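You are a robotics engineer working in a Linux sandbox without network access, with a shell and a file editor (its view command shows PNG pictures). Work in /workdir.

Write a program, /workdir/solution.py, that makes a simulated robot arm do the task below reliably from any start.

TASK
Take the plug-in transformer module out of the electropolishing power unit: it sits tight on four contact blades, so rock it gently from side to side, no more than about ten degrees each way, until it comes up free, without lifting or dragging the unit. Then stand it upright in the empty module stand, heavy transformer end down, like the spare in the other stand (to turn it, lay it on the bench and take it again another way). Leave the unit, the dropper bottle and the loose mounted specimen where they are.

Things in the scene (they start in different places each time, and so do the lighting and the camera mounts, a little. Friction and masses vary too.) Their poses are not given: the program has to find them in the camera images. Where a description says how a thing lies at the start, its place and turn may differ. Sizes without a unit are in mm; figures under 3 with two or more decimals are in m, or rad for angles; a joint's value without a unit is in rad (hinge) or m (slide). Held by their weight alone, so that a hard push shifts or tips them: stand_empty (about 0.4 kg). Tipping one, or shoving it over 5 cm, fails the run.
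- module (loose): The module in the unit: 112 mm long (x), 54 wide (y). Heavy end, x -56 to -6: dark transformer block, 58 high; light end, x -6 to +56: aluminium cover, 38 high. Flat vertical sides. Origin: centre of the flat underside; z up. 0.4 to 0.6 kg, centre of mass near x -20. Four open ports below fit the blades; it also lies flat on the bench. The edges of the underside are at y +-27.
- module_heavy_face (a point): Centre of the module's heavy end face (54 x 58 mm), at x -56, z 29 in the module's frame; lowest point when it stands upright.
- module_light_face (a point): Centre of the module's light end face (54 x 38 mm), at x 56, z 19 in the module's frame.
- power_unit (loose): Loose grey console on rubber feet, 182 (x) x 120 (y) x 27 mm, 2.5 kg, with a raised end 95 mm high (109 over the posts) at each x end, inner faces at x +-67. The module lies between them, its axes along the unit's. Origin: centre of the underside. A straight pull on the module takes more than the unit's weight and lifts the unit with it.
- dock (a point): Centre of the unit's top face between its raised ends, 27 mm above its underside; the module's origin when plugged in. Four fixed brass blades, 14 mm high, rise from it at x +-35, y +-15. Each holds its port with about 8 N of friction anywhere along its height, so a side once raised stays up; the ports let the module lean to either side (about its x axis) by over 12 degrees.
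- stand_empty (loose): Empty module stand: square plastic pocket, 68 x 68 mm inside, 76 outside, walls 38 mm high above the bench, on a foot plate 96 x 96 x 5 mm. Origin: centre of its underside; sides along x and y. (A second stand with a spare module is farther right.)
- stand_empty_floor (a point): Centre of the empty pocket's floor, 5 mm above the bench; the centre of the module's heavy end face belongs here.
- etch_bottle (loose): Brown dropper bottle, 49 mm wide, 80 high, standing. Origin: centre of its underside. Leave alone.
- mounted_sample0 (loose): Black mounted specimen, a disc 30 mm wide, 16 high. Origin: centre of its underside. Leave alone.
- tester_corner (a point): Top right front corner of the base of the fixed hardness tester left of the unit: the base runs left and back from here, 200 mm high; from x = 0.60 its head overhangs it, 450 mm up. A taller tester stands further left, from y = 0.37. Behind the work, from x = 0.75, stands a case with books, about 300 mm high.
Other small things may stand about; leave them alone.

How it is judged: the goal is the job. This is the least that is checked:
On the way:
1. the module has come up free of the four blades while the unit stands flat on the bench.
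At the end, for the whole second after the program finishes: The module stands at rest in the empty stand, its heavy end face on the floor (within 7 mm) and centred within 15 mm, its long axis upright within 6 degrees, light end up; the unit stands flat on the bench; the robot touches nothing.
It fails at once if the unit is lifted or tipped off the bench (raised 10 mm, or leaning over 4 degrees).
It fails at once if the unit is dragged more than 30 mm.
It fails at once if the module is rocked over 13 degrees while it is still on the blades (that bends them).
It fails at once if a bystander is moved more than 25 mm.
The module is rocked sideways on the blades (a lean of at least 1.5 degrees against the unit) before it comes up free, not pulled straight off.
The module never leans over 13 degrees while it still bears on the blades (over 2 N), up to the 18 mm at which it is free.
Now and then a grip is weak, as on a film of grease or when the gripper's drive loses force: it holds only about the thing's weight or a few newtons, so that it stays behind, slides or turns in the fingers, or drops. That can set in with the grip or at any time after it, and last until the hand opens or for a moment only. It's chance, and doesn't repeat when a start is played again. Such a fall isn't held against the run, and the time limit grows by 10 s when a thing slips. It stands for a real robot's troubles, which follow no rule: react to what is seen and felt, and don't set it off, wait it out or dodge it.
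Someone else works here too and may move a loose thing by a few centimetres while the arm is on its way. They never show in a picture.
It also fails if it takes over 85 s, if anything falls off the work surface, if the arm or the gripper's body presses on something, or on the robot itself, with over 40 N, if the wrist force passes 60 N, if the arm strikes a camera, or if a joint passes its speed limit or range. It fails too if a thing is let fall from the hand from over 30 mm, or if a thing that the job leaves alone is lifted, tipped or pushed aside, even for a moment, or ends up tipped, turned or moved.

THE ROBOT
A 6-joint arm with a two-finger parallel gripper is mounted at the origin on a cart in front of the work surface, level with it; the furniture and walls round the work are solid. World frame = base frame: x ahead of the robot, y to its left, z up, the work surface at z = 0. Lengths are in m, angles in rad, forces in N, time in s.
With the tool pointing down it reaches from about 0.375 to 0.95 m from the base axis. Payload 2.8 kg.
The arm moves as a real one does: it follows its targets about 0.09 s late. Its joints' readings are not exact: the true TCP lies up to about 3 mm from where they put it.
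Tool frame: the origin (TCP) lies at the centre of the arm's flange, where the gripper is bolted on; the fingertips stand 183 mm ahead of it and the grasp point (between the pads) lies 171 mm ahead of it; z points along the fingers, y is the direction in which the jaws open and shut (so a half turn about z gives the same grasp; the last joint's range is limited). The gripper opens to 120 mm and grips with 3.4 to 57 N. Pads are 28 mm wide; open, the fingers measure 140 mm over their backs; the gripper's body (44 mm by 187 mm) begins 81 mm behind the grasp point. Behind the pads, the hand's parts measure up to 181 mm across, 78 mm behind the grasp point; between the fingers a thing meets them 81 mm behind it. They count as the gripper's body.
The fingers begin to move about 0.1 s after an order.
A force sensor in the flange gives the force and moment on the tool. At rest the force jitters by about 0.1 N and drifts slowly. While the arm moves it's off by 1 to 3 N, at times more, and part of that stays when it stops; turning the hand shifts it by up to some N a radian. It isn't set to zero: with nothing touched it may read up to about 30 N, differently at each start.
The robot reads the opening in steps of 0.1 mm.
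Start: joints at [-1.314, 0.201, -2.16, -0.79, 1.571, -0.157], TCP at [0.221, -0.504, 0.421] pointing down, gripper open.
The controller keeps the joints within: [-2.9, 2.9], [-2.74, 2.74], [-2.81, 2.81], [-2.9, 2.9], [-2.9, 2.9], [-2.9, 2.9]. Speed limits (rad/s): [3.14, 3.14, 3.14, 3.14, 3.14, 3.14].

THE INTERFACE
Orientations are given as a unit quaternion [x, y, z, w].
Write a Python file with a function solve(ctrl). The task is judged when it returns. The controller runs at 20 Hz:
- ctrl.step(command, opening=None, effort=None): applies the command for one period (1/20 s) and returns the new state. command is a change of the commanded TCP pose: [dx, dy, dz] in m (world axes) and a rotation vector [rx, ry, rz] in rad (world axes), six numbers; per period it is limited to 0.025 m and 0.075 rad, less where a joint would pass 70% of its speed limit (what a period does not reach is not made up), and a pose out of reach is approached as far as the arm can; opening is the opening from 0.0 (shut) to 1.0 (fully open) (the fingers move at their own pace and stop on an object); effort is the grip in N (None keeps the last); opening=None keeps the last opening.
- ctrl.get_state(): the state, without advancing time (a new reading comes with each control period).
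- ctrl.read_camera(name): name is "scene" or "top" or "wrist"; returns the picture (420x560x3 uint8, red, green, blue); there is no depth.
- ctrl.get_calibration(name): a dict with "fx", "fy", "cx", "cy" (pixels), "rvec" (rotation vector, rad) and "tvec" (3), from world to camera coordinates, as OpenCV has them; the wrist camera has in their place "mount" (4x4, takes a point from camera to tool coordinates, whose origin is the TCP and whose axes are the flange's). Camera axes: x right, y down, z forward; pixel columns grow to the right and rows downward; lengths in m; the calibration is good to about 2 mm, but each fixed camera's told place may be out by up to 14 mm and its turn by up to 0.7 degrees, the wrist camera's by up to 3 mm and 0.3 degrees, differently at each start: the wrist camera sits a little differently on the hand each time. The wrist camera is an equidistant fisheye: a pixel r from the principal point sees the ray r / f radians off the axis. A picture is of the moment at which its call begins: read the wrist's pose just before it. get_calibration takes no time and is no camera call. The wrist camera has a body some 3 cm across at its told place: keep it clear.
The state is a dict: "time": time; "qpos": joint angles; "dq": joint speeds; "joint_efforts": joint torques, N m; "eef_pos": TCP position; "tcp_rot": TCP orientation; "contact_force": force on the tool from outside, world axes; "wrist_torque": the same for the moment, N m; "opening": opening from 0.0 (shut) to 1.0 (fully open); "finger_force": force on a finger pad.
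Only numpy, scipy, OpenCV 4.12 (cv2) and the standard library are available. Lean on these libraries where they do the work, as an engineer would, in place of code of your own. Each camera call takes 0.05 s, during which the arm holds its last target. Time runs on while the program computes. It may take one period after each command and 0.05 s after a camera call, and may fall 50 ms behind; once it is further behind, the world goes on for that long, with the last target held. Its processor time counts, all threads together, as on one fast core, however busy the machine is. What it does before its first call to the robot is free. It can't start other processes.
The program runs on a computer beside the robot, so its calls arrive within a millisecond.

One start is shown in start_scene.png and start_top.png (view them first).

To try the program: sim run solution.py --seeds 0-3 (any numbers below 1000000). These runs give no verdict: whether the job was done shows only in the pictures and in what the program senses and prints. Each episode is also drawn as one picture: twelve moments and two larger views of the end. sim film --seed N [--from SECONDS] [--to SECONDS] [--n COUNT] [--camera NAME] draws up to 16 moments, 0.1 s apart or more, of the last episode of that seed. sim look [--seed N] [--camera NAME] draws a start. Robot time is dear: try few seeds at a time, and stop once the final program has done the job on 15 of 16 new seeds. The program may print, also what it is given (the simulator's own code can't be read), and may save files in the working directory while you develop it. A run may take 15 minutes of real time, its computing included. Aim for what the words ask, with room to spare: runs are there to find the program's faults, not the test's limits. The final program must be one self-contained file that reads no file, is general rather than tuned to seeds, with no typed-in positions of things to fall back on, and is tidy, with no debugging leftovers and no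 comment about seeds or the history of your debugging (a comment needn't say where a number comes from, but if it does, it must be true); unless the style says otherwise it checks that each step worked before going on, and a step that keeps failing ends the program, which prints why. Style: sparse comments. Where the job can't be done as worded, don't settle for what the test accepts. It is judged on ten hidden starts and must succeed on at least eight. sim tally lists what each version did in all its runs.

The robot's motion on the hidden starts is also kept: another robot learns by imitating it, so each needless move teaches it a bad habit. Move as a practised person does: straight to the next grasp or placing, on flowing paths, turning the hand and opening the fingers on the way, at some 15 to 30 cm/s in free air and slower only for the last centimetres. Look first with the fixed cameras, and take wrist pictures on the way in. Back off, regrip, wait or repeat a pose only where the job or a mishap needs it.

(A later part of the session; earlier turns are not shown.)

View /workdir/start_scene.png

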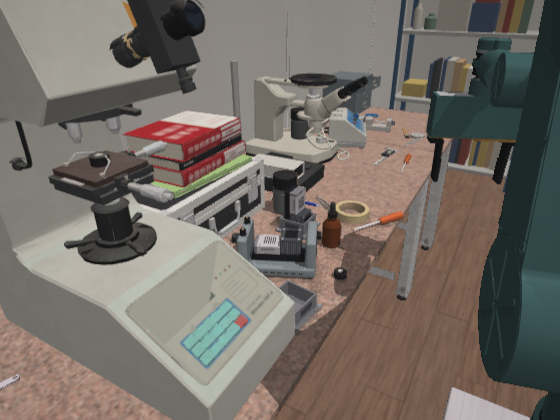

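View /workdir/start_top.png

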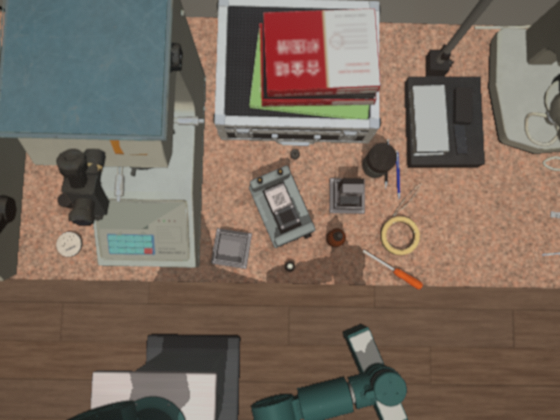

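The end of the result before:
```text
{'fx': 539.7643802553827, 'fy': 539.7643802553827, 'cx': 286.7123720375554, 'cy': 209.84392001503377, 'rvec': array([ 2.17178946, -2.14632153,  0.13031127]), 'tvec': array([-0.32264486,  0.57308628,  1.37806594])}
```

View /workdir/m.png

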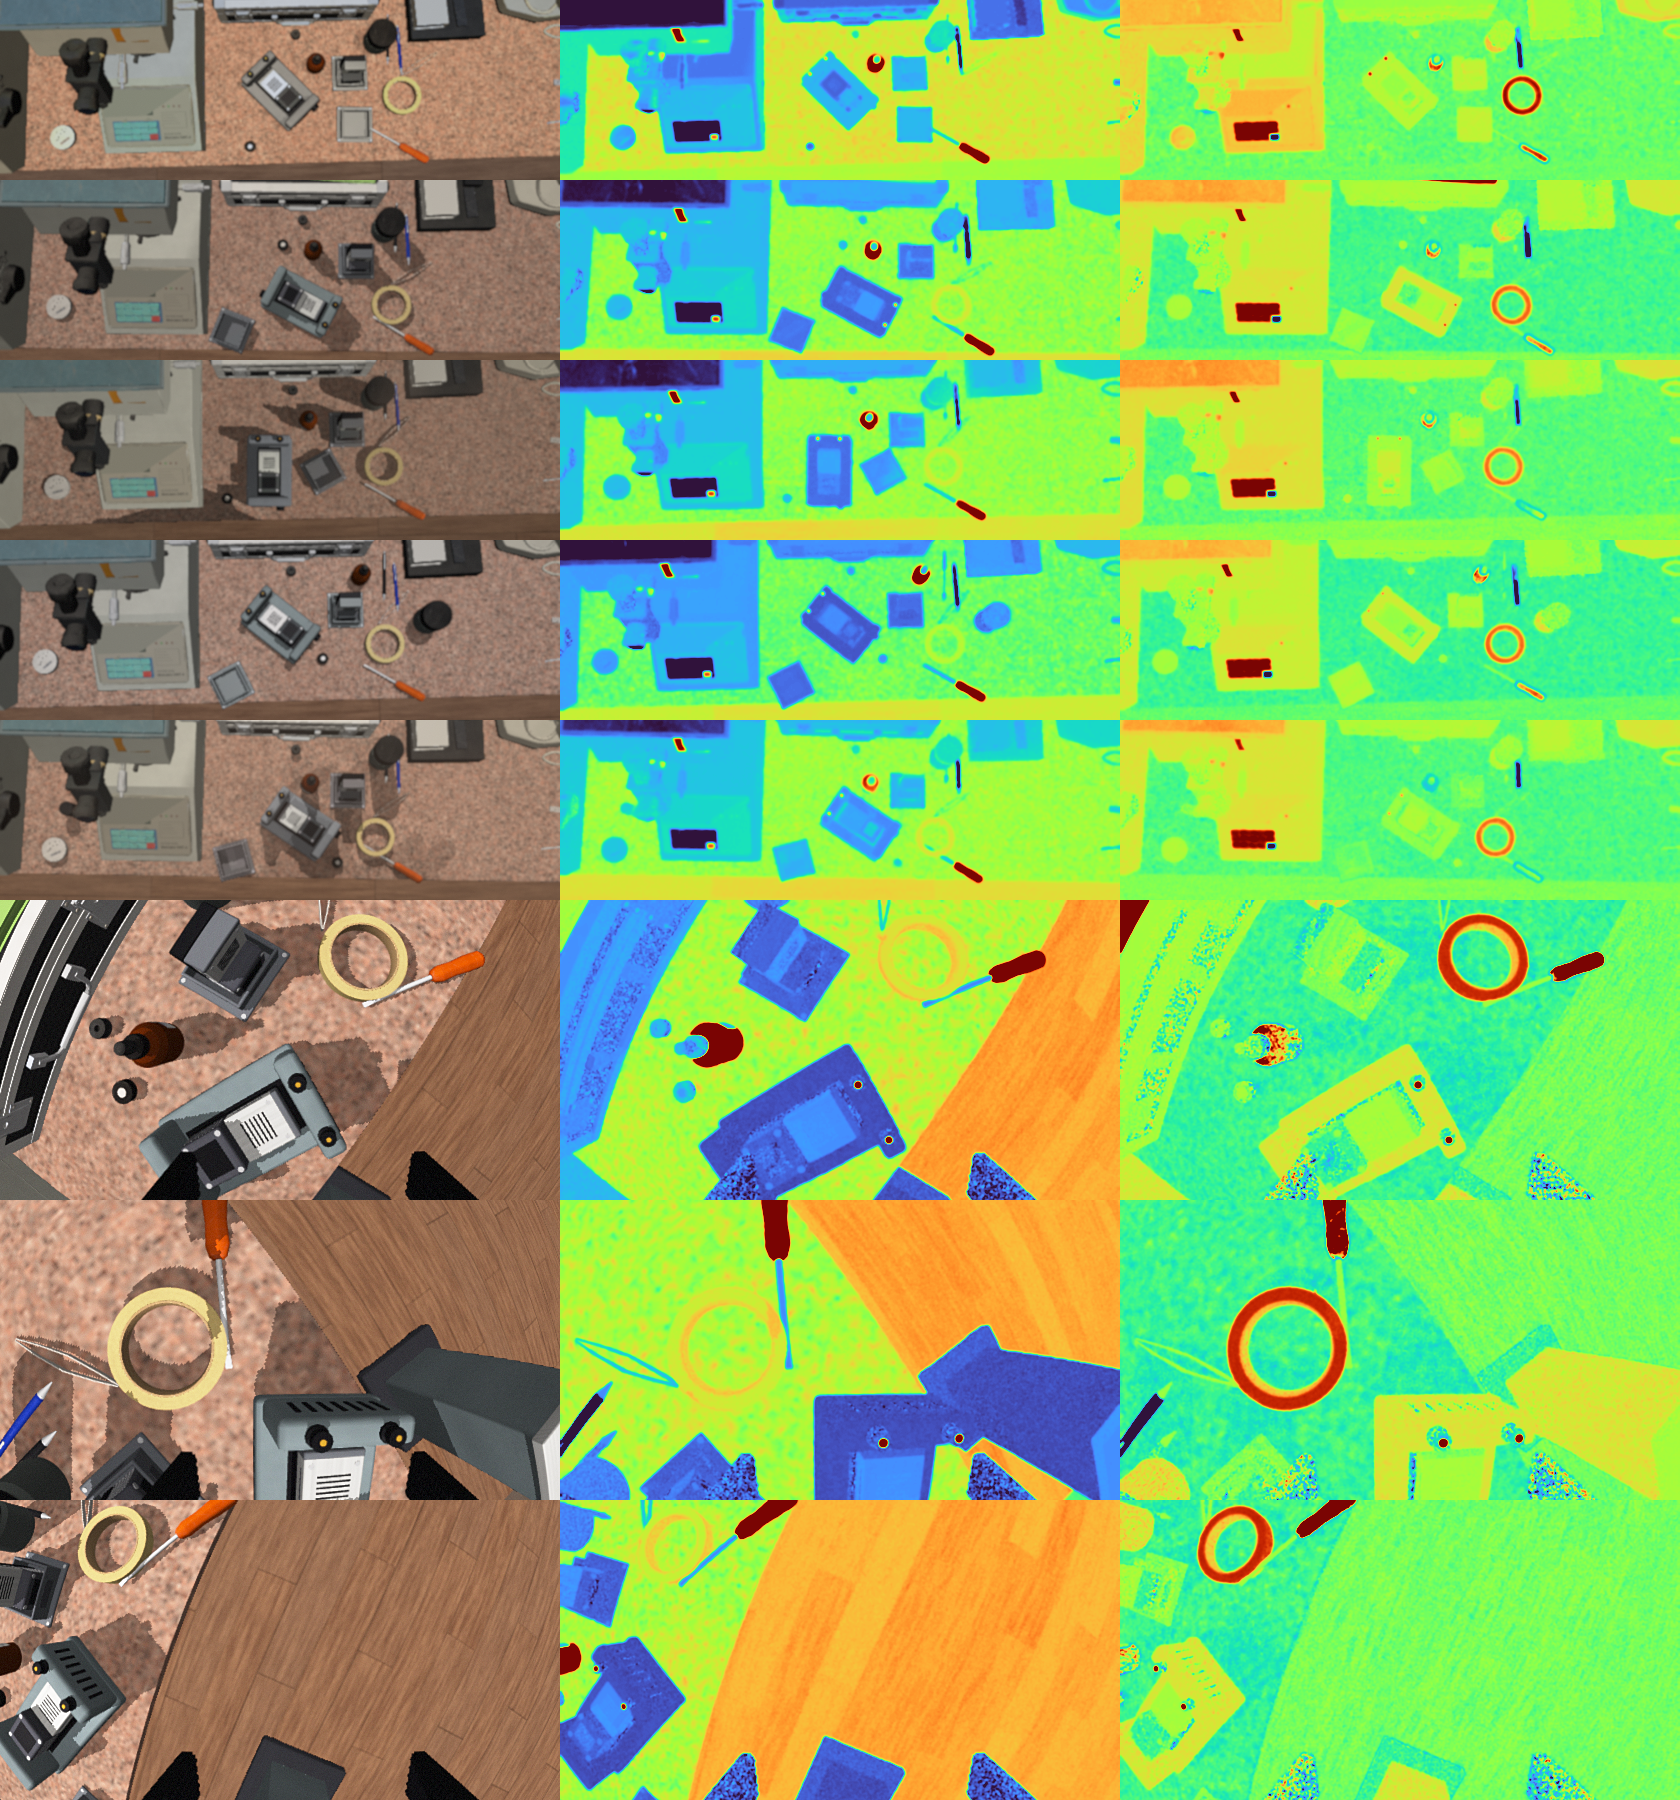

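```bash
cd /workdir; cat > dev/a_vision.py <<'E'
"""Rock the transformer module out of the power unit, lay it down, regrasp it and stand it in the empty stand."""
import itertools

import cv2
import numpy as np
from scipy.spatial.transform import Rotation

cv2.setNumThreads(1)

MM = 1e-3
DT = 0.05
X, Y, Z = np.eye(3)
GRASP = 171 * MM
DOCK = 27 * MM
POCKET_FLOOR = 5 * MM


class Failure(Exception):
    pass


# ---------------------------------------------------------------- poses

def rot(vector):
    return cv2.Rodrigues(np.asarray(vector, float))[0]


def rotvec(matrix):
    return Rotation.from_matrix(matrix).as_rotvec()


def pose(matrix=np.eye(3), position=(0, 0, 0)):
    T = np.eye(4)
    T[:3, :3], T[:3, 3] = matrix, position
    return T


def inv(T):
    return pose(T[:3, :3].T, -T[:3, :3].T @ T[:3, 3])


def apply(T, points):
    return points @ T[:3, :3].T + T[:3, 3]


def shifted(T, offset):
    return pose(T[:3, :3], T[:3, 3] + offset)


def heading(vector):
    return np.arctan2(vector[1], vector[0])


def gap(A, B):
    """Distance and angle between two poses."""
    cosine = (np.trace(A[:3, :3].T @ B[:3, :3]) - 1) / 2
    return np.linalg.norm(A[:3, 3] - B[:3, 3]), np.arccos(np.clip(cosine, -1, 1))


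def box(x0, x1, y0, y1, z0, z1):
    return np.array([[x0, y0, z0], [x1, y1, z1]]) * MM


def corners(b):
    return np.array(list(itertools.product(*b.T)))


def box_surface(b, step, inset=0.0):
    """Points and outward normals on the faces of a box."""
    points, normals = [], []
    for axis, side in itertools.product(range(3), range(2)):
        ticks = [np.linspace(lo + min(inset, (hi - lo) / 2), hi - min(inset, (hi - lo) / 2),
                             int((hi - lo) / step) + (1 if inset else 2)) for lo, hi in b.T]
        ticks[axis] = [b[side, axis]]
        face = np.stack(np.meshgrid(*ticks), -1).reshape(-1, 3)
        points.append(face)
        normals.append(np.tile(np.eye(3)[axis] * (2 * side - 1), (len(face), 1)))
    return np.vstack(points), np.vstack(normals)


def hidden(points, eye, boxes):
    """Whether a box stands between each point and the eye."""
    ray = eye - points
    ray = np.where(np.abs(ray) < 1e-9, 1e-9, ray)
    result = np.zeros(len(points), bool)
    for lo, hi in boxes:
        a, b = (lo + 0.3 * MM - points) / ray, (hi - 0.3 * MM - points) / ray
        result |= np.maximum(np.minimum(a, b).max(1), 0) < np.minimum(np.maximum(a, b).min(1), 1)
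    return result


# ---------------------------------------------------------------- what the things look like

class Model:
    """Boxes with shaded surface points (for searching) and edge points (for fitting)."""

    def __init__(self, boxes, step, shade=None):
        self.boxes = boxes
        self.points, self.normals = map(np.vstack, zip(*(box_surface(b, step, 4 * MM) for b in boxes)))
        self.shade = shade(self.points / MM, self.normals) if shade else np.zeros(len(self.points))
        self.corners = np.vstack([corners(b) for b in boxes])
        self.edges = np.zeros((0, 16))

    def line(self, a, b, face1, face2=None, brighter=(0, 0, 0), step=5):
        a, b = np.array(a, float), np.array(b, float)
        length = np.linalg.norm(b - a)
        count = max(2, int(length / step))
        marking = face2 is None
        for u in (np.arange(count) + 1) / (count + 1):
            row = np.r_[(a + u * (b - a)) * MM, (b - a) / length, face1, face1 if marking else face2, brighter, marking]
            self.edges = np.vstack([self.edges, row])

    def outline(self, b, skip=lambda p: False, step=6):
        b = b / MM
        for axis, s, t in itertools.product(range(3), range(2), range(2)):
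            i, j = (axis + 1) % 3, (axis + 2) % 3
            ends = b.copy()
            ends[:, i], ends[:, j] = b[s, i], b[t, j]
            if not skip(ends.mean(0)):
                self.line(*ends, np.eye(3)[i] * (2 * s - 1), np.eye(3)[j] * (2 * t - 1), step=step)

    def rectangle(self, x0, x1, y, z, sign, step=4):
        for x, out in ((x0, -X), (x1, X)):
            self.line((x, -y, z), (x, y, z), Z, brighter=sign * out, step=step)
        for side in (-1, 1):
            self.line((x0, side * y, z), (x1, side * y, z), Z, brighter=sign * side * Y, step=step)

    def screw(self, x, y, z, radius):
        for angle in np.arange(6) * np.pi / 3:
            out = np.array([np.cos(angle), np.sin(angle), 0])
            row = np.r_[(np.array([x, y, z]) + radius * out) * MM, np.cross(Z, out), Z, Z, -out, 1]
            self.edges = np.vstack([self.edges, row])


def module_shade(p, n):
    x, y, z = p.T
    shade = np.where(x < -6, -0.8, np.where(x < 50, 0.9, 0.0))
    shade[(n[:, 2] > 0) & (np.abs(x + 31) < 15) & (np.abs(y) < 18)] = -1.3
    shade[(n[:, 2] > 0) & (np.abs(x - 21.5) < 13) & (np.abs(y) < 15)] = 0.6
    shade[z < 8] = -1.3
    return shade


def make_module():
    m = Model([box(-56, -6, -27, 27, 0, 58), box(-6, 56, -27, 27, 0, 38)], 11 * MM, module_shade)
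    m.outline(m.boxes[0], lambda p: p[0] == -6 and p[2] < 58)
    m.outline(m.boxes[1], lambda p: p[0] == -6)
    m.rectangle(-46, -16, 18, 58, 1)
    for x, y in itertools.product((-51, -11), (-22, 22)):
        m.screw(x, y, 59, 3.2)
    m.line((8, -15, 38), (8, 15, 38), Z, brighter=-X)
    m.line((35, -15, 38), (35, 15, 38), Z, brighter=X)
    m.line((50, -27, 38), (50, 27, 38), Z, brighter=-X, step=4)
    m.line((-6, -27, 38), (-6, 27, 38), Z, brighter=X)
    for side in (-1, 1):
        y = 27 * side
        m.line((6.5, 15 * side, 38), (36.5, 15 * side, 38), Z, brighter=side * Y)
        m.line((-6, y, 8), (-6, y, 38), side * Y, brighter=X)
        m.line((50, y, 8), (50, y, 38), side * Y, brighter=-X)
        m.line((-6, y, 8), (50, y, 8), side * Y, brighter=Z)
    return m


def make_stand():
    walls = [box(-38, 38, 34, 38, 5, 38), box(-38, 38, -38, -34, 5, 38),
             box(34, 38, -38, 38, 5, 38), box(-38, -34, -38, 38, 5, 38)]
    m = Model([box(-48, 48, -48, 48, 0, 5)] + walls, 14 * MM)
    m.outline(m.boxes[0], step=4)
    m.outline(box(-38, 38, -38, 38, 5, 38), lambda p: p[2] == 5, step=4)
    for out in (X, Y, -X, -Y):
        along = 34 * np.cross(Z, out)
        m.line(34 * out + 38 * Z - along, 34 * out + 38 * Z + along, Z, -out)
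    for x, y in itertools.product((-43, 43), repeat=2):
        m.screw(x, y, 6, 2.6)
    return m


MODULE = make_module()
STAND = make_stand()
UNIT_BOXES = [box(-91, 91, -60, 60, 0, 27), box(-91, -67, -60, 60, 27, 95), box(67, 91, -60, 60, 27, 95)]
DOCKED = pose(position=DOCK * Z)
UNIT = Model(UNIT_BOXES + [b + DOCK * Z for b in MODULE.boxes], 16 * MM,
             lambda p, n: np.where((np.abs(p[:, 0]) < 57) & (np.abs(p[:, 1]) < 28) & (p[:, 2] > 28),
                                   np.where(p[:, 0] < -6, -1.0, 0.8), 0.0))


def hand_boxes(width):
    """The gripper's body and fingers in the tool frame, with the pads `width` mm apart."""
    w = width / 2
    return [box(-22, 22, -94, 94, 0, 92), box(-15, 15, w, w + 11, 92, 183), box(-15, 15, -w - 11, -w, 92, 183)]


# ---------------------------------------------------------------- pictures

def sample(image, uv):
    uv = uv.astype(np.float32)
    return cv2.remap(image, uv[..., 0], uv[..., 1], cv2.INTER_LINEAR, borderMode=cv2.BORDER_REPLICATE)


class View:
    """One picture with its camera pose. The bench is told from the things on it by hue, which shadows keep."""

    def __init__(self, image, lens, camera, bench_hue=None, tool=None, width=0):
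        self.lens, self.camera, self.fisheye = lens, camera, tool is not None
        smooth = cv2.GaussianBlur(image.astype(np.float32), (0, 0), 0.7) + 4
        self.r, self.g, self.b = cv2.split(smooth)
        self.light = (self.r + self.g + self.b) / 3
        self.log_light = cv2.log(self.light)
        self.red, self.green = cv2.log(self.r / self.b), cv2.log(self.g * self.g / (self.r * self.b))
        self.valid = np.zeros(self.light.shape, np.uint8)
        self.valid[2:-2, 2:-2] = 1
        if tool is not None:
            self.cover(tool, hand_boxes(width), 2 * MM)
        at = self.pixels(WORK_AREA)
        hues = np.c_[self.red.flat[at], self.green.flat[at]][self.valid.flat[at] > 0]
        if bench_hue is None:
            bench_hue = np.median(hues[hues[:, 0] > np.percentile(hues[:, 0], 75) - 0.2], 0)
        else:
            near = hues[np.abs(hues - bench_hue).max(1) < 0.15]
            bench_hue = np.median(near, 0) if len(near) > 60 else bench_hue
        self.bench_hue = bench_hue
        self.grey = np.clip((np.float32(bench_hue[0] - 0.1) - self.red) * 5, 0, 1)

    def project(self, points):
        T = self.camera.astype(points.dtype)
        return self.image_of((points - T[:3, 3]) @ T[:3, :3])

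    def image_of(self, q):
        x, y, z = q[..., 0], q[..., 1], q[..., 2]
        if self.fisheye:
            r = np.sqrt(x * x + y * y) + 1e-9
            k = np.arctan2(r, z) / r
        else:
            k = 1 / z
        lens = self.lens
        return np.stack([x * k * float(lens['fx']) + float(lens['cx']), y * k * float(lens['fy']) + float(lens['cy'])], -1)

    def index(self, uv):
        h, w = self.valid.shape
        return np.clip(uv[..., 1] + 0.5, 0, h - 1).astype(np.int32) * w + np.clip(uv[..., 0] + 0.5, 0, w - 1).astype(np.int32)

    def pixels(self, points):
        return self.index(self.project(points))

    def cover(self, T, boxes, margin):
        """Mark what these boxes hide as unseen."""
        for b in boxes:
            grown = b + [[-margin], [margin]]
            hull = cv2.convexHull(self.project(apply(T, box_surface(grown, 0.03)[0])).astype(np.int32))
            cv2.fillConvexPoly(self.valid, hull, 0)

    def bare(self):
        """Mask of the pixels that show bench (or floor)."""
        red, green = (cv2.blur(c, (3, 3)) - h for c, h in zip((self.red, self.green), self.bench_hue))
        return ((red > -0.13) & (red < 0.28) & (np.abs(green) < 0.16) & (self.valid > 0)).astype(np.uint8)


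def grid(xs, ys):
    x, y = np.meshgrid(xs, ys, indexing='ij')
    return np.stack([x, y, np.zeros_like(x)], -1)


# Ahead of the robot's near limit, short of the case, and to the right where the tester leaves room.
WORK_AREA = grid(np.arange(0.39, 0.76, 0.008), np.arange(-0.8, -0.05, 0.008)).reshape(-1, 3)


def search(view, model, T, offsets, turns, on_bench=True, others=()):
    """Best of the poses T turned about the vertical and moved by the offsets, with its score."""
    eye = view.camera[:3, 3]
    points, normals, shade = model.points, model.normals, model.shade
    if on_bench:
        low = apply(pose(T[:3, :3]), model.corners)
        lo, hi = low.min(0), low.max(0)
        rim, up = box_surface(np.array([lo - 7 * MM, hi + 7 * MM]) * [1, 1, 0], 14 * MM)
        rim = np.unique(rim[up[:, 2] == 0], axis=0) - T[2, 3] * Z
        points = np.vstack([points, rim @ T[:3, :3]])
        normals = np.vstack([normals, np.tile(T[2, :3], (len(rim), 1))])
    inner = np.arange(len(points)) < len(shade)
    moves = (offsets @ view.camera[:3, :3]).astype(np.float32)
    best, best_score = T, -np.inf
    for turn in turns:
        A = pose(rot(turn * Z) @ T[:3, :3], T[:3, 3])
        middle = shifted(A, offsets.mean(0))
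        local_eye = apply(inv(middle), eye)
        ray = local_eye - points
        seen = ((ray * normals).sum(1) > 0.25 * np.linalg.norm(ray, axis=1)) & ~hidden(points, local_eye, model.boxes)
        for B, boxes in others:
            seen &= ~hidden(apply(inv(B) @ middle, points), apply(inv(B), eye), boxes)
        q = apply(inv(view.camera) @ A, points[seen]).astype(np.float32)
        at = view.index(view.image_of(q + moves[:, None]))
        k = inner[seen].sum()
        if k < 5:
            continue
        valid, grey = view.valid.take(at).astype(np.float32), view.grey.take(at)
        w = valid[:, :k]
        n = w.sum(1) + 0.1 * k
        score = 1.1 * (grey[:, :k] * w).sum(1) / n
        if on_bench:
            score -= ((grey[:, k:] * valid[:, k:]).sum(1) + 1) / (valid[:, k:].sum(1) + 2)
        light, s = view.log_light.take(at[:, :k]), shade[seen[:len(shade)]].astype(np.float32)
        light = (light - ((light * w).sum(1) / (w.sum(1) + 1e-3))[:, None]) * w
        spread = np.sqrt((light * light).sum(1) / n + 0.01)
        if shade.any():
            score += (light @ s) / n / spread / (s.std() + 0.1)
        else:
            score -= 0.5 * spread
        i = score.argmax()
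        if score[i] > best_score:
            best, best_score = shifted(A, offsets[i]), score[i]
    return best, best_score


def search_near(view, model, T, reach, turn, **options):
    """Coarse-to-fine search within `reach` and `turn` of the pose T."""
    for _ in range(2):
        ticks = np.linspace(-reach, reach, 2 * int(np.clip(reach / (6 * MM), 3, 9)) + 1)
        turns = np.linspace(-turn, turn, 2 * int(np.clip(turn / 0.13, 1, 4)) + 1)
        T, score = search(view, model, T, grid(ticks, ticks).reshape(-1, 3), turns, **options)
        reach, turn = 6 * MM, min(turn, 0.06)
    return T, score


def search_bench(view, model, rest, period=2 * np.pi, exclude=(), **options):
    """Search the whole work area for a thing that rests on the bench in the attitude `rest`."""
    spots = WORK_AREA[cv2.blur(view.grey, (11, 11)).flat[view.pixels(WORK_AREA)] > 0.7]
    spots = spots[cv2.blur(view.grey, (91, 91)).flat[view.pixels(spots)] < 0.7]
    for centre, radius in exclude:
        spots = spots[np.linalg.norm(spots[:, :2] - centre[:2], axis=1) > radius]
    if not len(spots):
        return rest, -np.inf
    T, _ = search(view, model, rest, spots, np.arange(0, period, np.pi / 12), **options)
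    return search_near(view, model, T, 9 * MM, 0.14, **options)


def fit(view, model, T, slack, ranges=(7, 4, 3), others=()):
    """Fit the model's edges to the picture. slack: how far T may be out (3 shifts, 3 turns, world axes).
    Returns the pose and the share of the visible edge points that were matched."""
    prior, eye, quality = T, view.camera[:3, 3], 0.0
    warm = view.r - view.b * np.float32(np.exp(view.bench_hue[0] - 0.45))
    for reach in ranges:
        e = model.edges
        local_eye = apply(inv(T), eye)
        ray = local_eye - e[:, :3]
        ray /= np.linalg.norm(ray, axis=1)[:, None]
        f1, f2 = (ray * e[:, 6:9]).sum(1), (ray * e[:, 9:12]).sum(1)
        seen = (np.maximum(f1, f2) > 0.25) & ~hidden(e[:, :3], local_eye, model.boxes)
        for B, boxes in others:
            seen &= ~hidden(apply(inv(B) @ T, e[:, :3]), apply(inv(B), eye), boxes)
        seen &= view.valid.flat[view.pixels(apply(T, e[:, :3]))] > 0
        if seen.sum() < 25:
            return T, 0.0
        e, contour = e[seen], np.minimum(f1, f2)[seen] < 0
        p = apply(T, e[:, :3])
        uv = view.project(p)
        flow = np.stack([view.project(p + 1e-4 * axis) - uv for axis in (X, Y, Z)], -1) * 1e4
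        along = np.einsum('nij,nj->ni', flow, e[:, 3:6] @ T[:3, :3].T)
        normal = along[:, ::-1] * [1, -1] / np.linalg.norm(along, axis=1)[:, None]
        slope = np.einsum('ni,nij->nj', normal, flow)
        side = np.sign((slope * ((e[:, 6:9] + e[:, 9:12]) * (1 - e[:, 15:]) + e[:, 12:15]) .dot(T[:3, :3].T)).sum(1))[:, None]

        ticks = np.arange(-reach - 1, reach + 1.1, 0.5)
        path = uv[:, None] + ticks[:, None] * normal[:, None]
        light, hue = sample(view.light, path), sample(warm, path)
        level = light.mean(1)[:, None] + 10
        d_light, d_hue = (light[:, 3:] - light[:, :-3]) / level, (hue[:, 3:] - hue[:, :-3]) / level
        against_bench = contour & (sample(view.grey, uv[:, None] + side[:, None] * (reach + 1) * normal[:, None])[:, 0] < 0.5)
        response = np.where(e[:, 15:] > 0, side * d_light, np.where(against_bench[:, None], 2 * side * d_hue, np.abs(d_light)))
        ticks = ticks[:-3] + 0.75
        peak = np.c_[np.zeros(len(e)), (response[:, 1:-1] >= response[:, :-2]) & (response[:, 1:-1] > response[:, 2:]), np.zeros(len(e))]
        i = np.clip((np.minimum(response, 0.5) * peak * np.exp(-0.7 * (ticks / reach) ** 2)).argmax(1), 1, len(ticks) - 2)
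        a, b, c = (response[np.arange(len(e)), i + k] for k in (-1, 0, 1))
        shift = ticks[i] + 0.25 * np.clip((a - c) / np.minimum(a - 2 * b + c, -1e-6), -1, 1)
        strength = np.clip((b - 0.04) / 0.12, 0, 1) * peak[np.arange(len(e)), i]

        J = np.c_[slope, np.cross(p - T[:3, 3], slope)]
        drift = np.r_[T[:3, 3] - prior[:3, 3], rotvec(T[:3, :3] @ prior[:3, :3].T)]
        stiffness, step = 4 / np.square(slack), np.zeros(6)
        for scale in np.geomspace(reach, 0.25 * reach, 5):
            w = strength / (1 + ((shift - J @ step) / scale) ** 2) ** 2
            step = np.linalg.solve(J.T * w @ J + np.diag(stiffness), J.T @ (w * shift) - stiffness * drift)
        T = pose(rot(step[3:]) @ T[:3, :3], T[:3, 3] + step[:3])
        quality = np.mean((np.abs(shift - J @ step) < 1.0) & (strength > 0.3))
    return T, quality


def fixed_view(image, cal, **options):
    return View(image, cal, inv(pose(rot(cal['rvec']), cal['tvec'])), **options)


def tool_pose(state):
    return pose(Rotation.from_quat(state['tcp_rot']).as_matrix(), state['eef_pos'])
E
cat > dev/dbg.py <<'E'
import numpy as np,cv2
from a_vision import *
def draw(img,view,model,T,k=1,col=(0,255,0)):
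    if len(model.edges):
        e=model.edges;eye=apply(inv(T),view.camera[:3,3]);ray=eye-e[:,:3]
        s=(np.maximum((ray*e[:,6:9]).sum(1),(ray*e[:,9:12]).sum(1))>0)&~hidden(e[:,:3],eye,model.boxes);P=e[s,:3]
    else: P=model.corners
    uv=view.project(apply(T,P));ok=view.valid.flat[view.index(uv)]
    for (u,v),o in zip(uv,ok): cv2.circle(img,(int((u+.5)*k),int((v+.5)*k)),1,col if o else (0,0,255),-1)
def big(im,k): return cv2.resize(np.ascontiguousarray(im[...,::-1]),None,fx=k,fy=k,interpolation=cv2.INTER_CUBIC)
def crop(img,view,T,k,h,off=(0,0,0.02)):
    u,v=(view.project(apply(T,np.array(off,float)))*k).astype(int)
    return cv2.getRectSubPix(img,(2*h,2*h),(float(u),float(v)))
def sheet(ims,n,name='m.png'):
    ims=list(ims)
    while len(ims)%n: ims.append(ims[0]*0)
    cv2.imwrite(name,np.vstack([np.hstack(ims[i:i+n]) for i in range(0,len(ims),n)]))
E
cat > dev/t_top.py <<'E'
import pickle,time
from dbg import *
c=pickle.load(open('data/p0.pkl','rb'))['cal']['top'];out=[]
for s in range(48):
    im=cv2.imread(f'data/top/{s}.png')[...,::-1];t=time.process_time()
    v=fixed_view(im,c);U,su=search_bench(v,UNIT,pose());t1=time.process_time()
    ex=[(U[:3,3],.09)]
    S,ss=search_bench(v,STAND,pose(),np.pi/2,ex);t2=time.process_time()
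    S2,s2=search_bench(v,STAND,pose(),np.pi/2,ex+[(S[:3,3],.06)])
    print(s,v.bench_hue.round(2),'unit %.2f stand %.2f next %.2f'%(su,ss,s2),U[:2,3].round(3),S[:2,3].round(3),S2[:2,3].round(2),'%.2f %.2f'%(t1-t,t2-t1))
    o=big(im,1);draw(o,v,MODULE,U@DOCKED);draw(o,v,STAND,S,col=(255,0,0));out.append(o[120:300,180:420])
sheet(out,7)
E
python3 dev/t_top.py
```

View /workdir/m.png

```text
0 [ 0.38 -0.07] unit 1.55 stand 0.89 next 0.78 [ 0.558 -0.34 ] [ 0.475 -0.512] [ 0.63 -0.5 ] 0.13 0.02
1 [ 0.47 -0.04] unit 1.51 stand 0.78 next 0.88 [ 0.628 -0.262] [ 0.662 -0.475] [ 0.49 -0.49] 0.09 0.02
2 [ 0.41 -0.06] unit 1.47 stand 0.85 next 0.75 [ 0.526 -0.261] [ 0.51 -0.45] [ 0.65 -0.48] 0.09 0.02
3 [ 0.37 -0.09] unit 1.49 stand 0.88 next 0.81 [ 0.62  -0.279] [ 0.459 -0.181] [ 0.65 -0.49] 0.09 0.02
4 [ 0.4  -0.06] unit 1.42 stand 0.91 next 0.78 [ 0.589 -0.265] [ 0.448 -0.205] [ 0.62 -0.47] 0.09 0.02
5 [ 0.45 -0.07] unit 1.39 stand 0.89 next 0.77 [ 0.567 -0.345] [ 0.444 -0.176] [ 0.64 -0.48] 0.09 0.02
6 [ 0.36 -0.09] unit 1.43 stand 0.90 next 0.76 [ 0.622 -0.221] [ 0.523 -0.443] [ 0.65 -0.48] 0.08 0.02
7 [ 0.38 -0.08] unit 1.49 stand 0.90 next 0.81 [ 0.646 -0.205] [ 0.472 -0.133] [ 0.66 -0.46] 0.08 0.01
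8 [ 0.5  -0.05] unit 1.49 stand 0.89 next 0.80 [ 0.582 -0.288] [ 0.499 -0.487] [ 0.64 -0.47] 0.09 0.02
9 [ 0.4  -0.07] unit 1.52 stand 0.88 next 0.77 [ 0.545 -0.293] [ 0.492 -0.469] [ 0.64 -0.5 ] 0.09 0.02
10 [ 0.42 -0.08] unit 1.51 stand 0.88 next 0.76 [ 0.593 -0.2  ] [ 0.51  -0.389] [ 0.65 -0.46] 0.08 0.01
11 [ 0.38 -0.08] unit 1.45 stand 0.79 next 0.79 [ 0.503 -0.338] [ 0.43  -0.162] [ 0.61 -0.49] 0.10 0.02
12 [ 0.37 -0.07] unit 1.44 stand 0.86 next 0.80 [ 0.583 -0.285] [ 0.484 -0.47 ] [ 0.63 -0.47] 0.09 0.02
13 [ 0.36 -0.06] unit 1.54 stand 0.79 next 0.83 [ 0.612 -0.317] [ 0.466 -0.172] [ 0.66 -0.49] 0.09 0.01
14 [ 0.41 -0.08] unit 1.41 stand 0.88 next 0.79 [ 0.545 -0.32 ] [ 0.451 -0.197] [ 0.63 -0.49] 0.10 0.02
15 [ 0.39 -0.06] unit 1.45 stand 0.89 next 0.83 [ 0.561 -0.345] [ 0.462 -0.208] [ 0.64 -0.49] 0.09 0.02
16 [ 0.39 -0.06] unit 1.40 stand 0.80 next 0.79 [ 0.523 -0.346] [ 0.583 -0.216] [ 0.65 -0.49] 0.09 0.02
17 [ 0.5  -0.05] unit 1.54 stand 0.90 next 0.80 [ 0.614 -0.309] [ 0.467 -0.176] [ 0.66 -0.49] 0.08 0.01
18 [ 0.42 -0.06] unit 1.50 stand 0.90 next 0.79 [ 0.526 -0.272] [ 0.478 -0.477] [ 0.64 -0.49] 0.09 0.02
19 [ 0.4  -0.08] unit 1.46 stand 0.88 next 0.79 [ 0.518 -0.325] [ 0.475 -0.168] [ 0.64 -0.48] 0.09 0.02
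20 [ 0.38 -0.06] unit 1.42 stand 0.75 next 0.69 [ 0.528 -0.256] [ 0.53 -0.4 ] [ 0.65 -0.46] 0.08 0.01
21 [ 0.36 -0.08] unit 1.39 stand 0.71 next 0.74 [ 0.617 -0.211] [ 0.457 -0.147] [ 0.62 -0.47] 0.09 0.02
22 [ 0.43 -0.09] unit 1.48 stand 0.88 next 0.79 [ 0.499 -0.327] [ 0.481 -0.16 ] [ 0.62 -0.49] 0.10 0.02
23 [ 0.46 -0.06] unit 1.40 stand 0.86 next 0.75 [ 0.571 -0.296] [ 0.489 -0.138] [ 0.64 -0.46] 0.09 0.02
24 [ 0.38 -0.09] unit 1.36 stand 0.88 next 0.79 [ 0.614 -0.272] [ 0.485 -0.179] [ 0.65 -0.5 ] 0.10 0.02
25 [ 0.4  -0.07] unit 1.35 stand 0.81 next 0.68 [ 0.547 -0.341] [ 0.456 -0.163] [ 0.64 -0.47] 0.11 0.02
26 [ 0.34 -0.08] unit 1.50 stand 0.88 next 0.81 [ 0.645 -0.232] [ 0.473 -0.226] [ 0.63 -0.48] 0.11 0.02
27 [ 0.39 -0.06] unit 1.37 stand 0.89 next 0.76 [ 0.626 -0.271] [ 0.523 -0.141] [ 0.65 -0.47] 0.12 0.02
28 [ 0.33 -0.09] unit 1.47 stand 0.90 next 0.80 [ 0.598 -0.289] [ 0.446 -0.157] [ 0.64 -0.46] 0.11 0.02
29 [ 0.43 -0.07] unit 1.50 stand 0.77 next 0.90 [ 0.603 -0.227] [ 0.622 -0.488] [ 0.44 -0.19] 0.13 0.02
30 [ 0.35 -0.09] unit 1.39 stand 0.77 next 0.75 [ 0.556 -0.293] [ 0.646 -0.491] [ 0.49 -0.42] 0.12 0.02
31 [ 0.41 -0.05] unit 1.40 stand 0.86 next 0.78 [ 0.646 -0.238] [ 0.494 -0.211] [ 0.64 -0.47] 0.12 0.02
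32 [ 0.33 -0.08] unit 1.46 stand 0.82 next 0.69 [ 0.543 -0.259] [ 0.53  -0.405] [ 0.63 -0.47] 0.12 0.02
33 [ 0.31 -0.09] unit 1.43 stand 0.87 next 0.78 [ 0.496 -0.251] [ 0.462 -0.488] [ 0.62 -0.5 ] 0.13 0.03
34 [ 0.45 -0.06] unit 1.38 stand 0.81 next 0.77 [ 0.624 -0.285] [ 0.526 -0.183] [ 0.66 -0.48] 0.11 0.02
35 [ 0.41 -0.05] unit 1.46 stand 0.87 next 0.72 [ 0.515 -0.337] [ 0.498 -0.503] [ 0.64 -0.48] 0.11 0.02
36 [ 0.44 -0.05] unit 1.49 stand 0.89 next 0.76 [ 0.568 -0.282] [ 0.446 -0.467] [ 0.63 -0.5 ] 0.13 0.02
37 [ 0.39 -0.06] unit 1.48 stand 0.89 next 0.76 [ 0.545 -0.231] [ 0.495 -0.367] [ 0.62 -0.49] 0.13 0.03
38 [ 0.37 -0.08] unit 1.43 stand 0.88 next 0.77 [ 0.491 -0.312] [ 0.454 -0.504] [ 0.62 -0.5 ] 0.12 0.02
39 [ 0.4  -0.08] unit 1.48 stand 0.88 next 0.80 [ 0.538 -0.338] [ 0.523 -0.208] [ 0.65 -0.5 ] 0.12 0.02
40 [ 0.36 -0.07] unit 1.47 stand 0.78 next 0.79 [ 0.609 -0.286] [ 0.468 -0.172] [ 0.63 -0.51] 0.12 0.02
41 [ 0.38 -0.08] unit 1.49 stand 0.88 next 0.79 [ 0.577 -0.267] [ 0.473 -0.475] [ 0.62 -0.48] 0.12 0.02
42 [ 0.34 -0.08] unit 1.39 stand 0.75 next 0.79 [ 0.526 -0.302] [ 0.435 -0.147] [ 0.61 -0.48] 0.12 0.02
43 [ 0.49 -0.06] unit 1.51 stand 0.88 next 0.79 [ 0.527 -0.344] [ 0.503 -0.515] [ 0.65 -0.48] 0.12 0.02
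44 [ 0.43 -0.08] unit 1.47 stand 0.79 next 0.86 [ 0.55  -0.323] [ 0.641 -0.496] [ 0.45 -0.17] 0.13 0.02
45 [ 0.41 -0.05] unit 1.33 stand 0.86 next 0.77 [ 0.526 -0.28 ] [ 0.451 -0.156] [ 0.63 -0.48] 0.13 0.02
46 [ 0.43 -0.06] unit 1.44 stand 0.86 next 0.75 [ 0.599 -0.34 ] [ 0.502 -0.517] [ 0.66 -0.5 ] 0.13 0.02
47 [ 0.35 -0.09] unit 1.52 stand 0.90 next 0.78 [ 0.65  -0.229] [ 0.515 -0.245] [ 0.65 -0.5 ] 0.12 0.02
```

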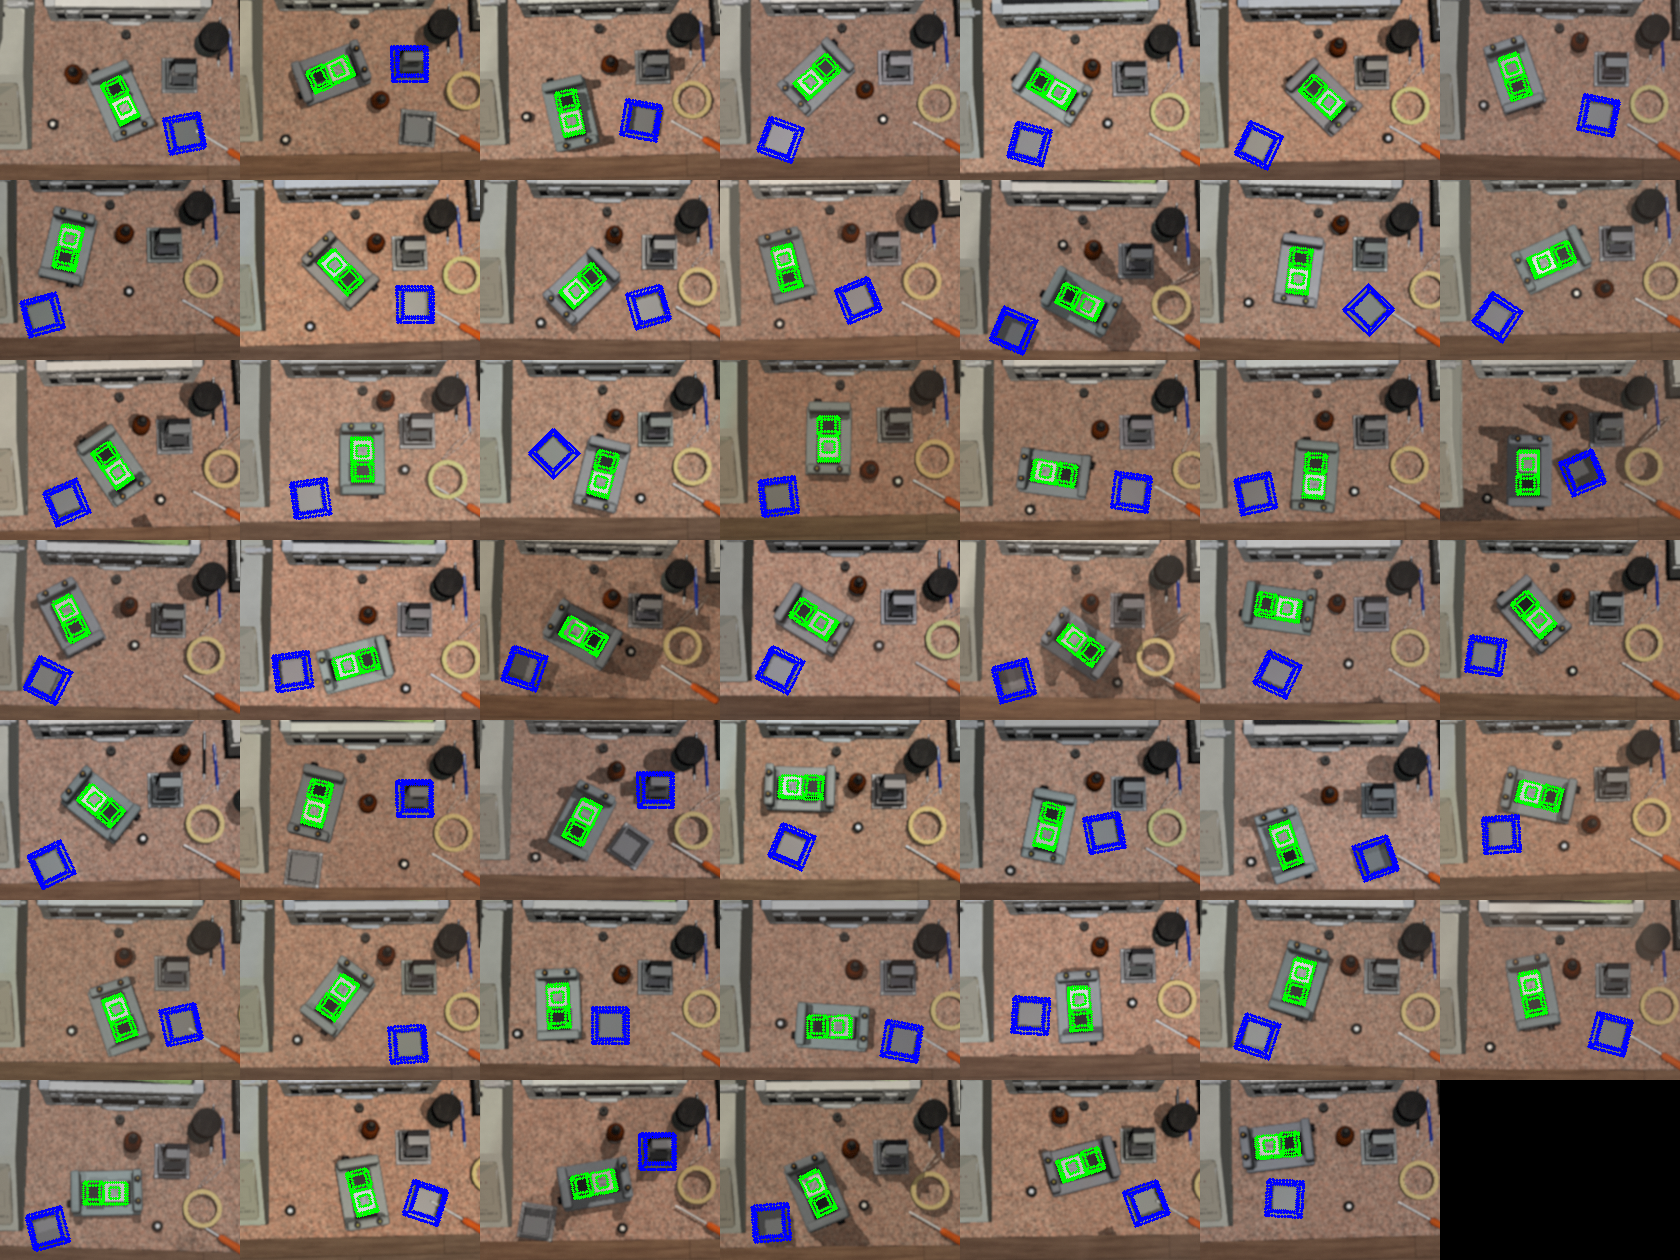

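```bash
cd /workdir; cat > dev/t_top2.py <<'E'
import pickle,time
from dbg import *
c=pickle.load(open('data/p0.pkl','rb'))['cal']['top'];out=[]
t=np.arange(-.028,.0281,.002);G=grid(t,t)+.02*Z
r=[]
for s in range(48):
    im=cv2.imread(f'data/top/{s}.png')[...,::-1]
    v=fixed_view(im,c);U,su=search_bench(v,UNIT,pose())
    ex=[(U[:3,3],.09)]
    S,ss=search_bench(v,STAND,pose(),np.pi/2,ex)
    S2,s2=search_bench(v,STAND,pose(),np.pi/2,ex+[(S[:3,3],.06)])
    f=lambda S:(lambda a:np.hypot(*np.gradient(a)).mean())(sample(v.log_light,v.project(apply(S,G))))
    a,b=sorted([S,S2],key=lambda S:np.hypot(S[0,3]-.64,S[1,3]+.48))
    r.append((f(a),f(b)))
r=np.array(r);print(r.min(0),r.max(0),np.sort(r[:,0]/r[:,1])[:8])
D=pickle.load(open('data/p1_9764.pkl','rb'));top=fixed_view(D['im']['top'],D['cal']['top']);U,_=search_bench(top,UNIT,pose())
S,ss=search_bench(top,STAND,pose(),np.pi/2,[(U[:3,3],.09)]);print(U[:3,3],S[:3,3],top.bench_hue)
for s,im in [(D['s'],D['im']['wrist'])]+D['w']:
    t0=time.process_time();T=tool_pose(s);v=View(im,D['cal']['wrist'],T@D['cal']['wrist']['mount'],top.bench_hue,T,s['opening']*120);t1=time.process_time()
    U2,sc=search_near(v,UNIT,U,.05,.3);t2=time.process_time()
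    M,q=fit(v,MODULE,U2@DOCKED,[.01,.01,.005,.01,.01,.1],others=[(U2,UNIT_BOXES)]);t3=time.process_time()
    S2,s2=search_near(v,STAND,S,.05,.3,others=[(U2,UNIT_BOXES)]);S3,q2=fit(v,STAND,S2,[.01,.01,.005,.01,.01,.1],others=[(U2,UNIT_BOXES)])
    print(v.bench_hue.round(2),'%.2f %.2f'%(sc,q),U2[:3,3].round(4),M[:3,3].round(4),rotvec(M[:3,:3]).round(3),'| %.2f %.2f'%(s2,q2),S3[:3,3].round(4),np.diff([t0,t1,t2,t3]).round(3))
    o=big(im,3);draw(o,v,MODULE,M,3);draw(o,v,STAND,S3,3);out.append(crop(o,v,M,3,270))
sheet(out,3)
E
python3 dev/t_top2.py
```

View /workdir/m.png

```text
[0.05533702 0.00686525] [0.12284385 0.03443171] [2.1946294 2.258745  2.7942023 2.8661242 3.0614705 3.1207843 3.1432312
 3.212347 ]
[ 0.494 -0.349  0.   ] [ 0.417 -0.173  0.   ] [ 0.37902135 -0.08161618]
[ 0.42 -0.09] 1.06 0.76 [ 0.5108 -0.3487  0.    ] [ 0.5096 -0.3489  0.0229] [-0.003  0.    -2.041] | 0.48 0.83 [ 0.4328 -0.1681 -0.0009] [0.006 0.016 0.004]
[ 0.43 -0.1 ] 1.10 0.63 [ 0.5108 -0.3532  0.    ] [ 0.5104 -0.3493  0.0246] [-0.000e+00 -1.000e-03 -2.084e+00] | 0.03 0.26 [ 4.578e-01 -2.042e-01  2.000e-04] [0.006 0.014 0.004]
[ 0.43 -0.1 ] 1.44 0.31 [ 0.5085 -0.3365  0.    ] [ 0.5108 -0.3393  0.0314] [ 2.00e-03 -1.00e-03 -2.02e+00] | 0.47 0.79 [ 0.4319 -0.1682 -0.0006] [0.007 0.015 0.004]
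[ 0.43 -0.1 ] 0.93 0.10 [ 0.5293 -0.3427  0.    ] [ 0.5312 -0.3462  0.0271] [ 0.     0.    -1.723] | -0.13 0.00 [ 0.467  -0.1835  0.    ] [0.006 0.014 0.003]
[ 0.41 -0.09] 1.04 0.25 [ 0.4648 -0.397   0.    ] [ 0.4645 -0.3949  0.0246] [ 0.    -0.    -2.276] | 0.35 0.29 [ 0.4482 -0.1534 -0.0067] [0.005 0.017 0.004]
[ 0.43 -0.1 ] 0.97 0.78 [ 0.4855 -0.3967  0.    ] [ 0.4826 -0.3972  0.0263] [ 1.000e-03 -0.000e+00 -2.222e+00] | -0.30 0.00 [ 0.3753 -0.2065  0.    ] [0.005 0.016 0.003]
```

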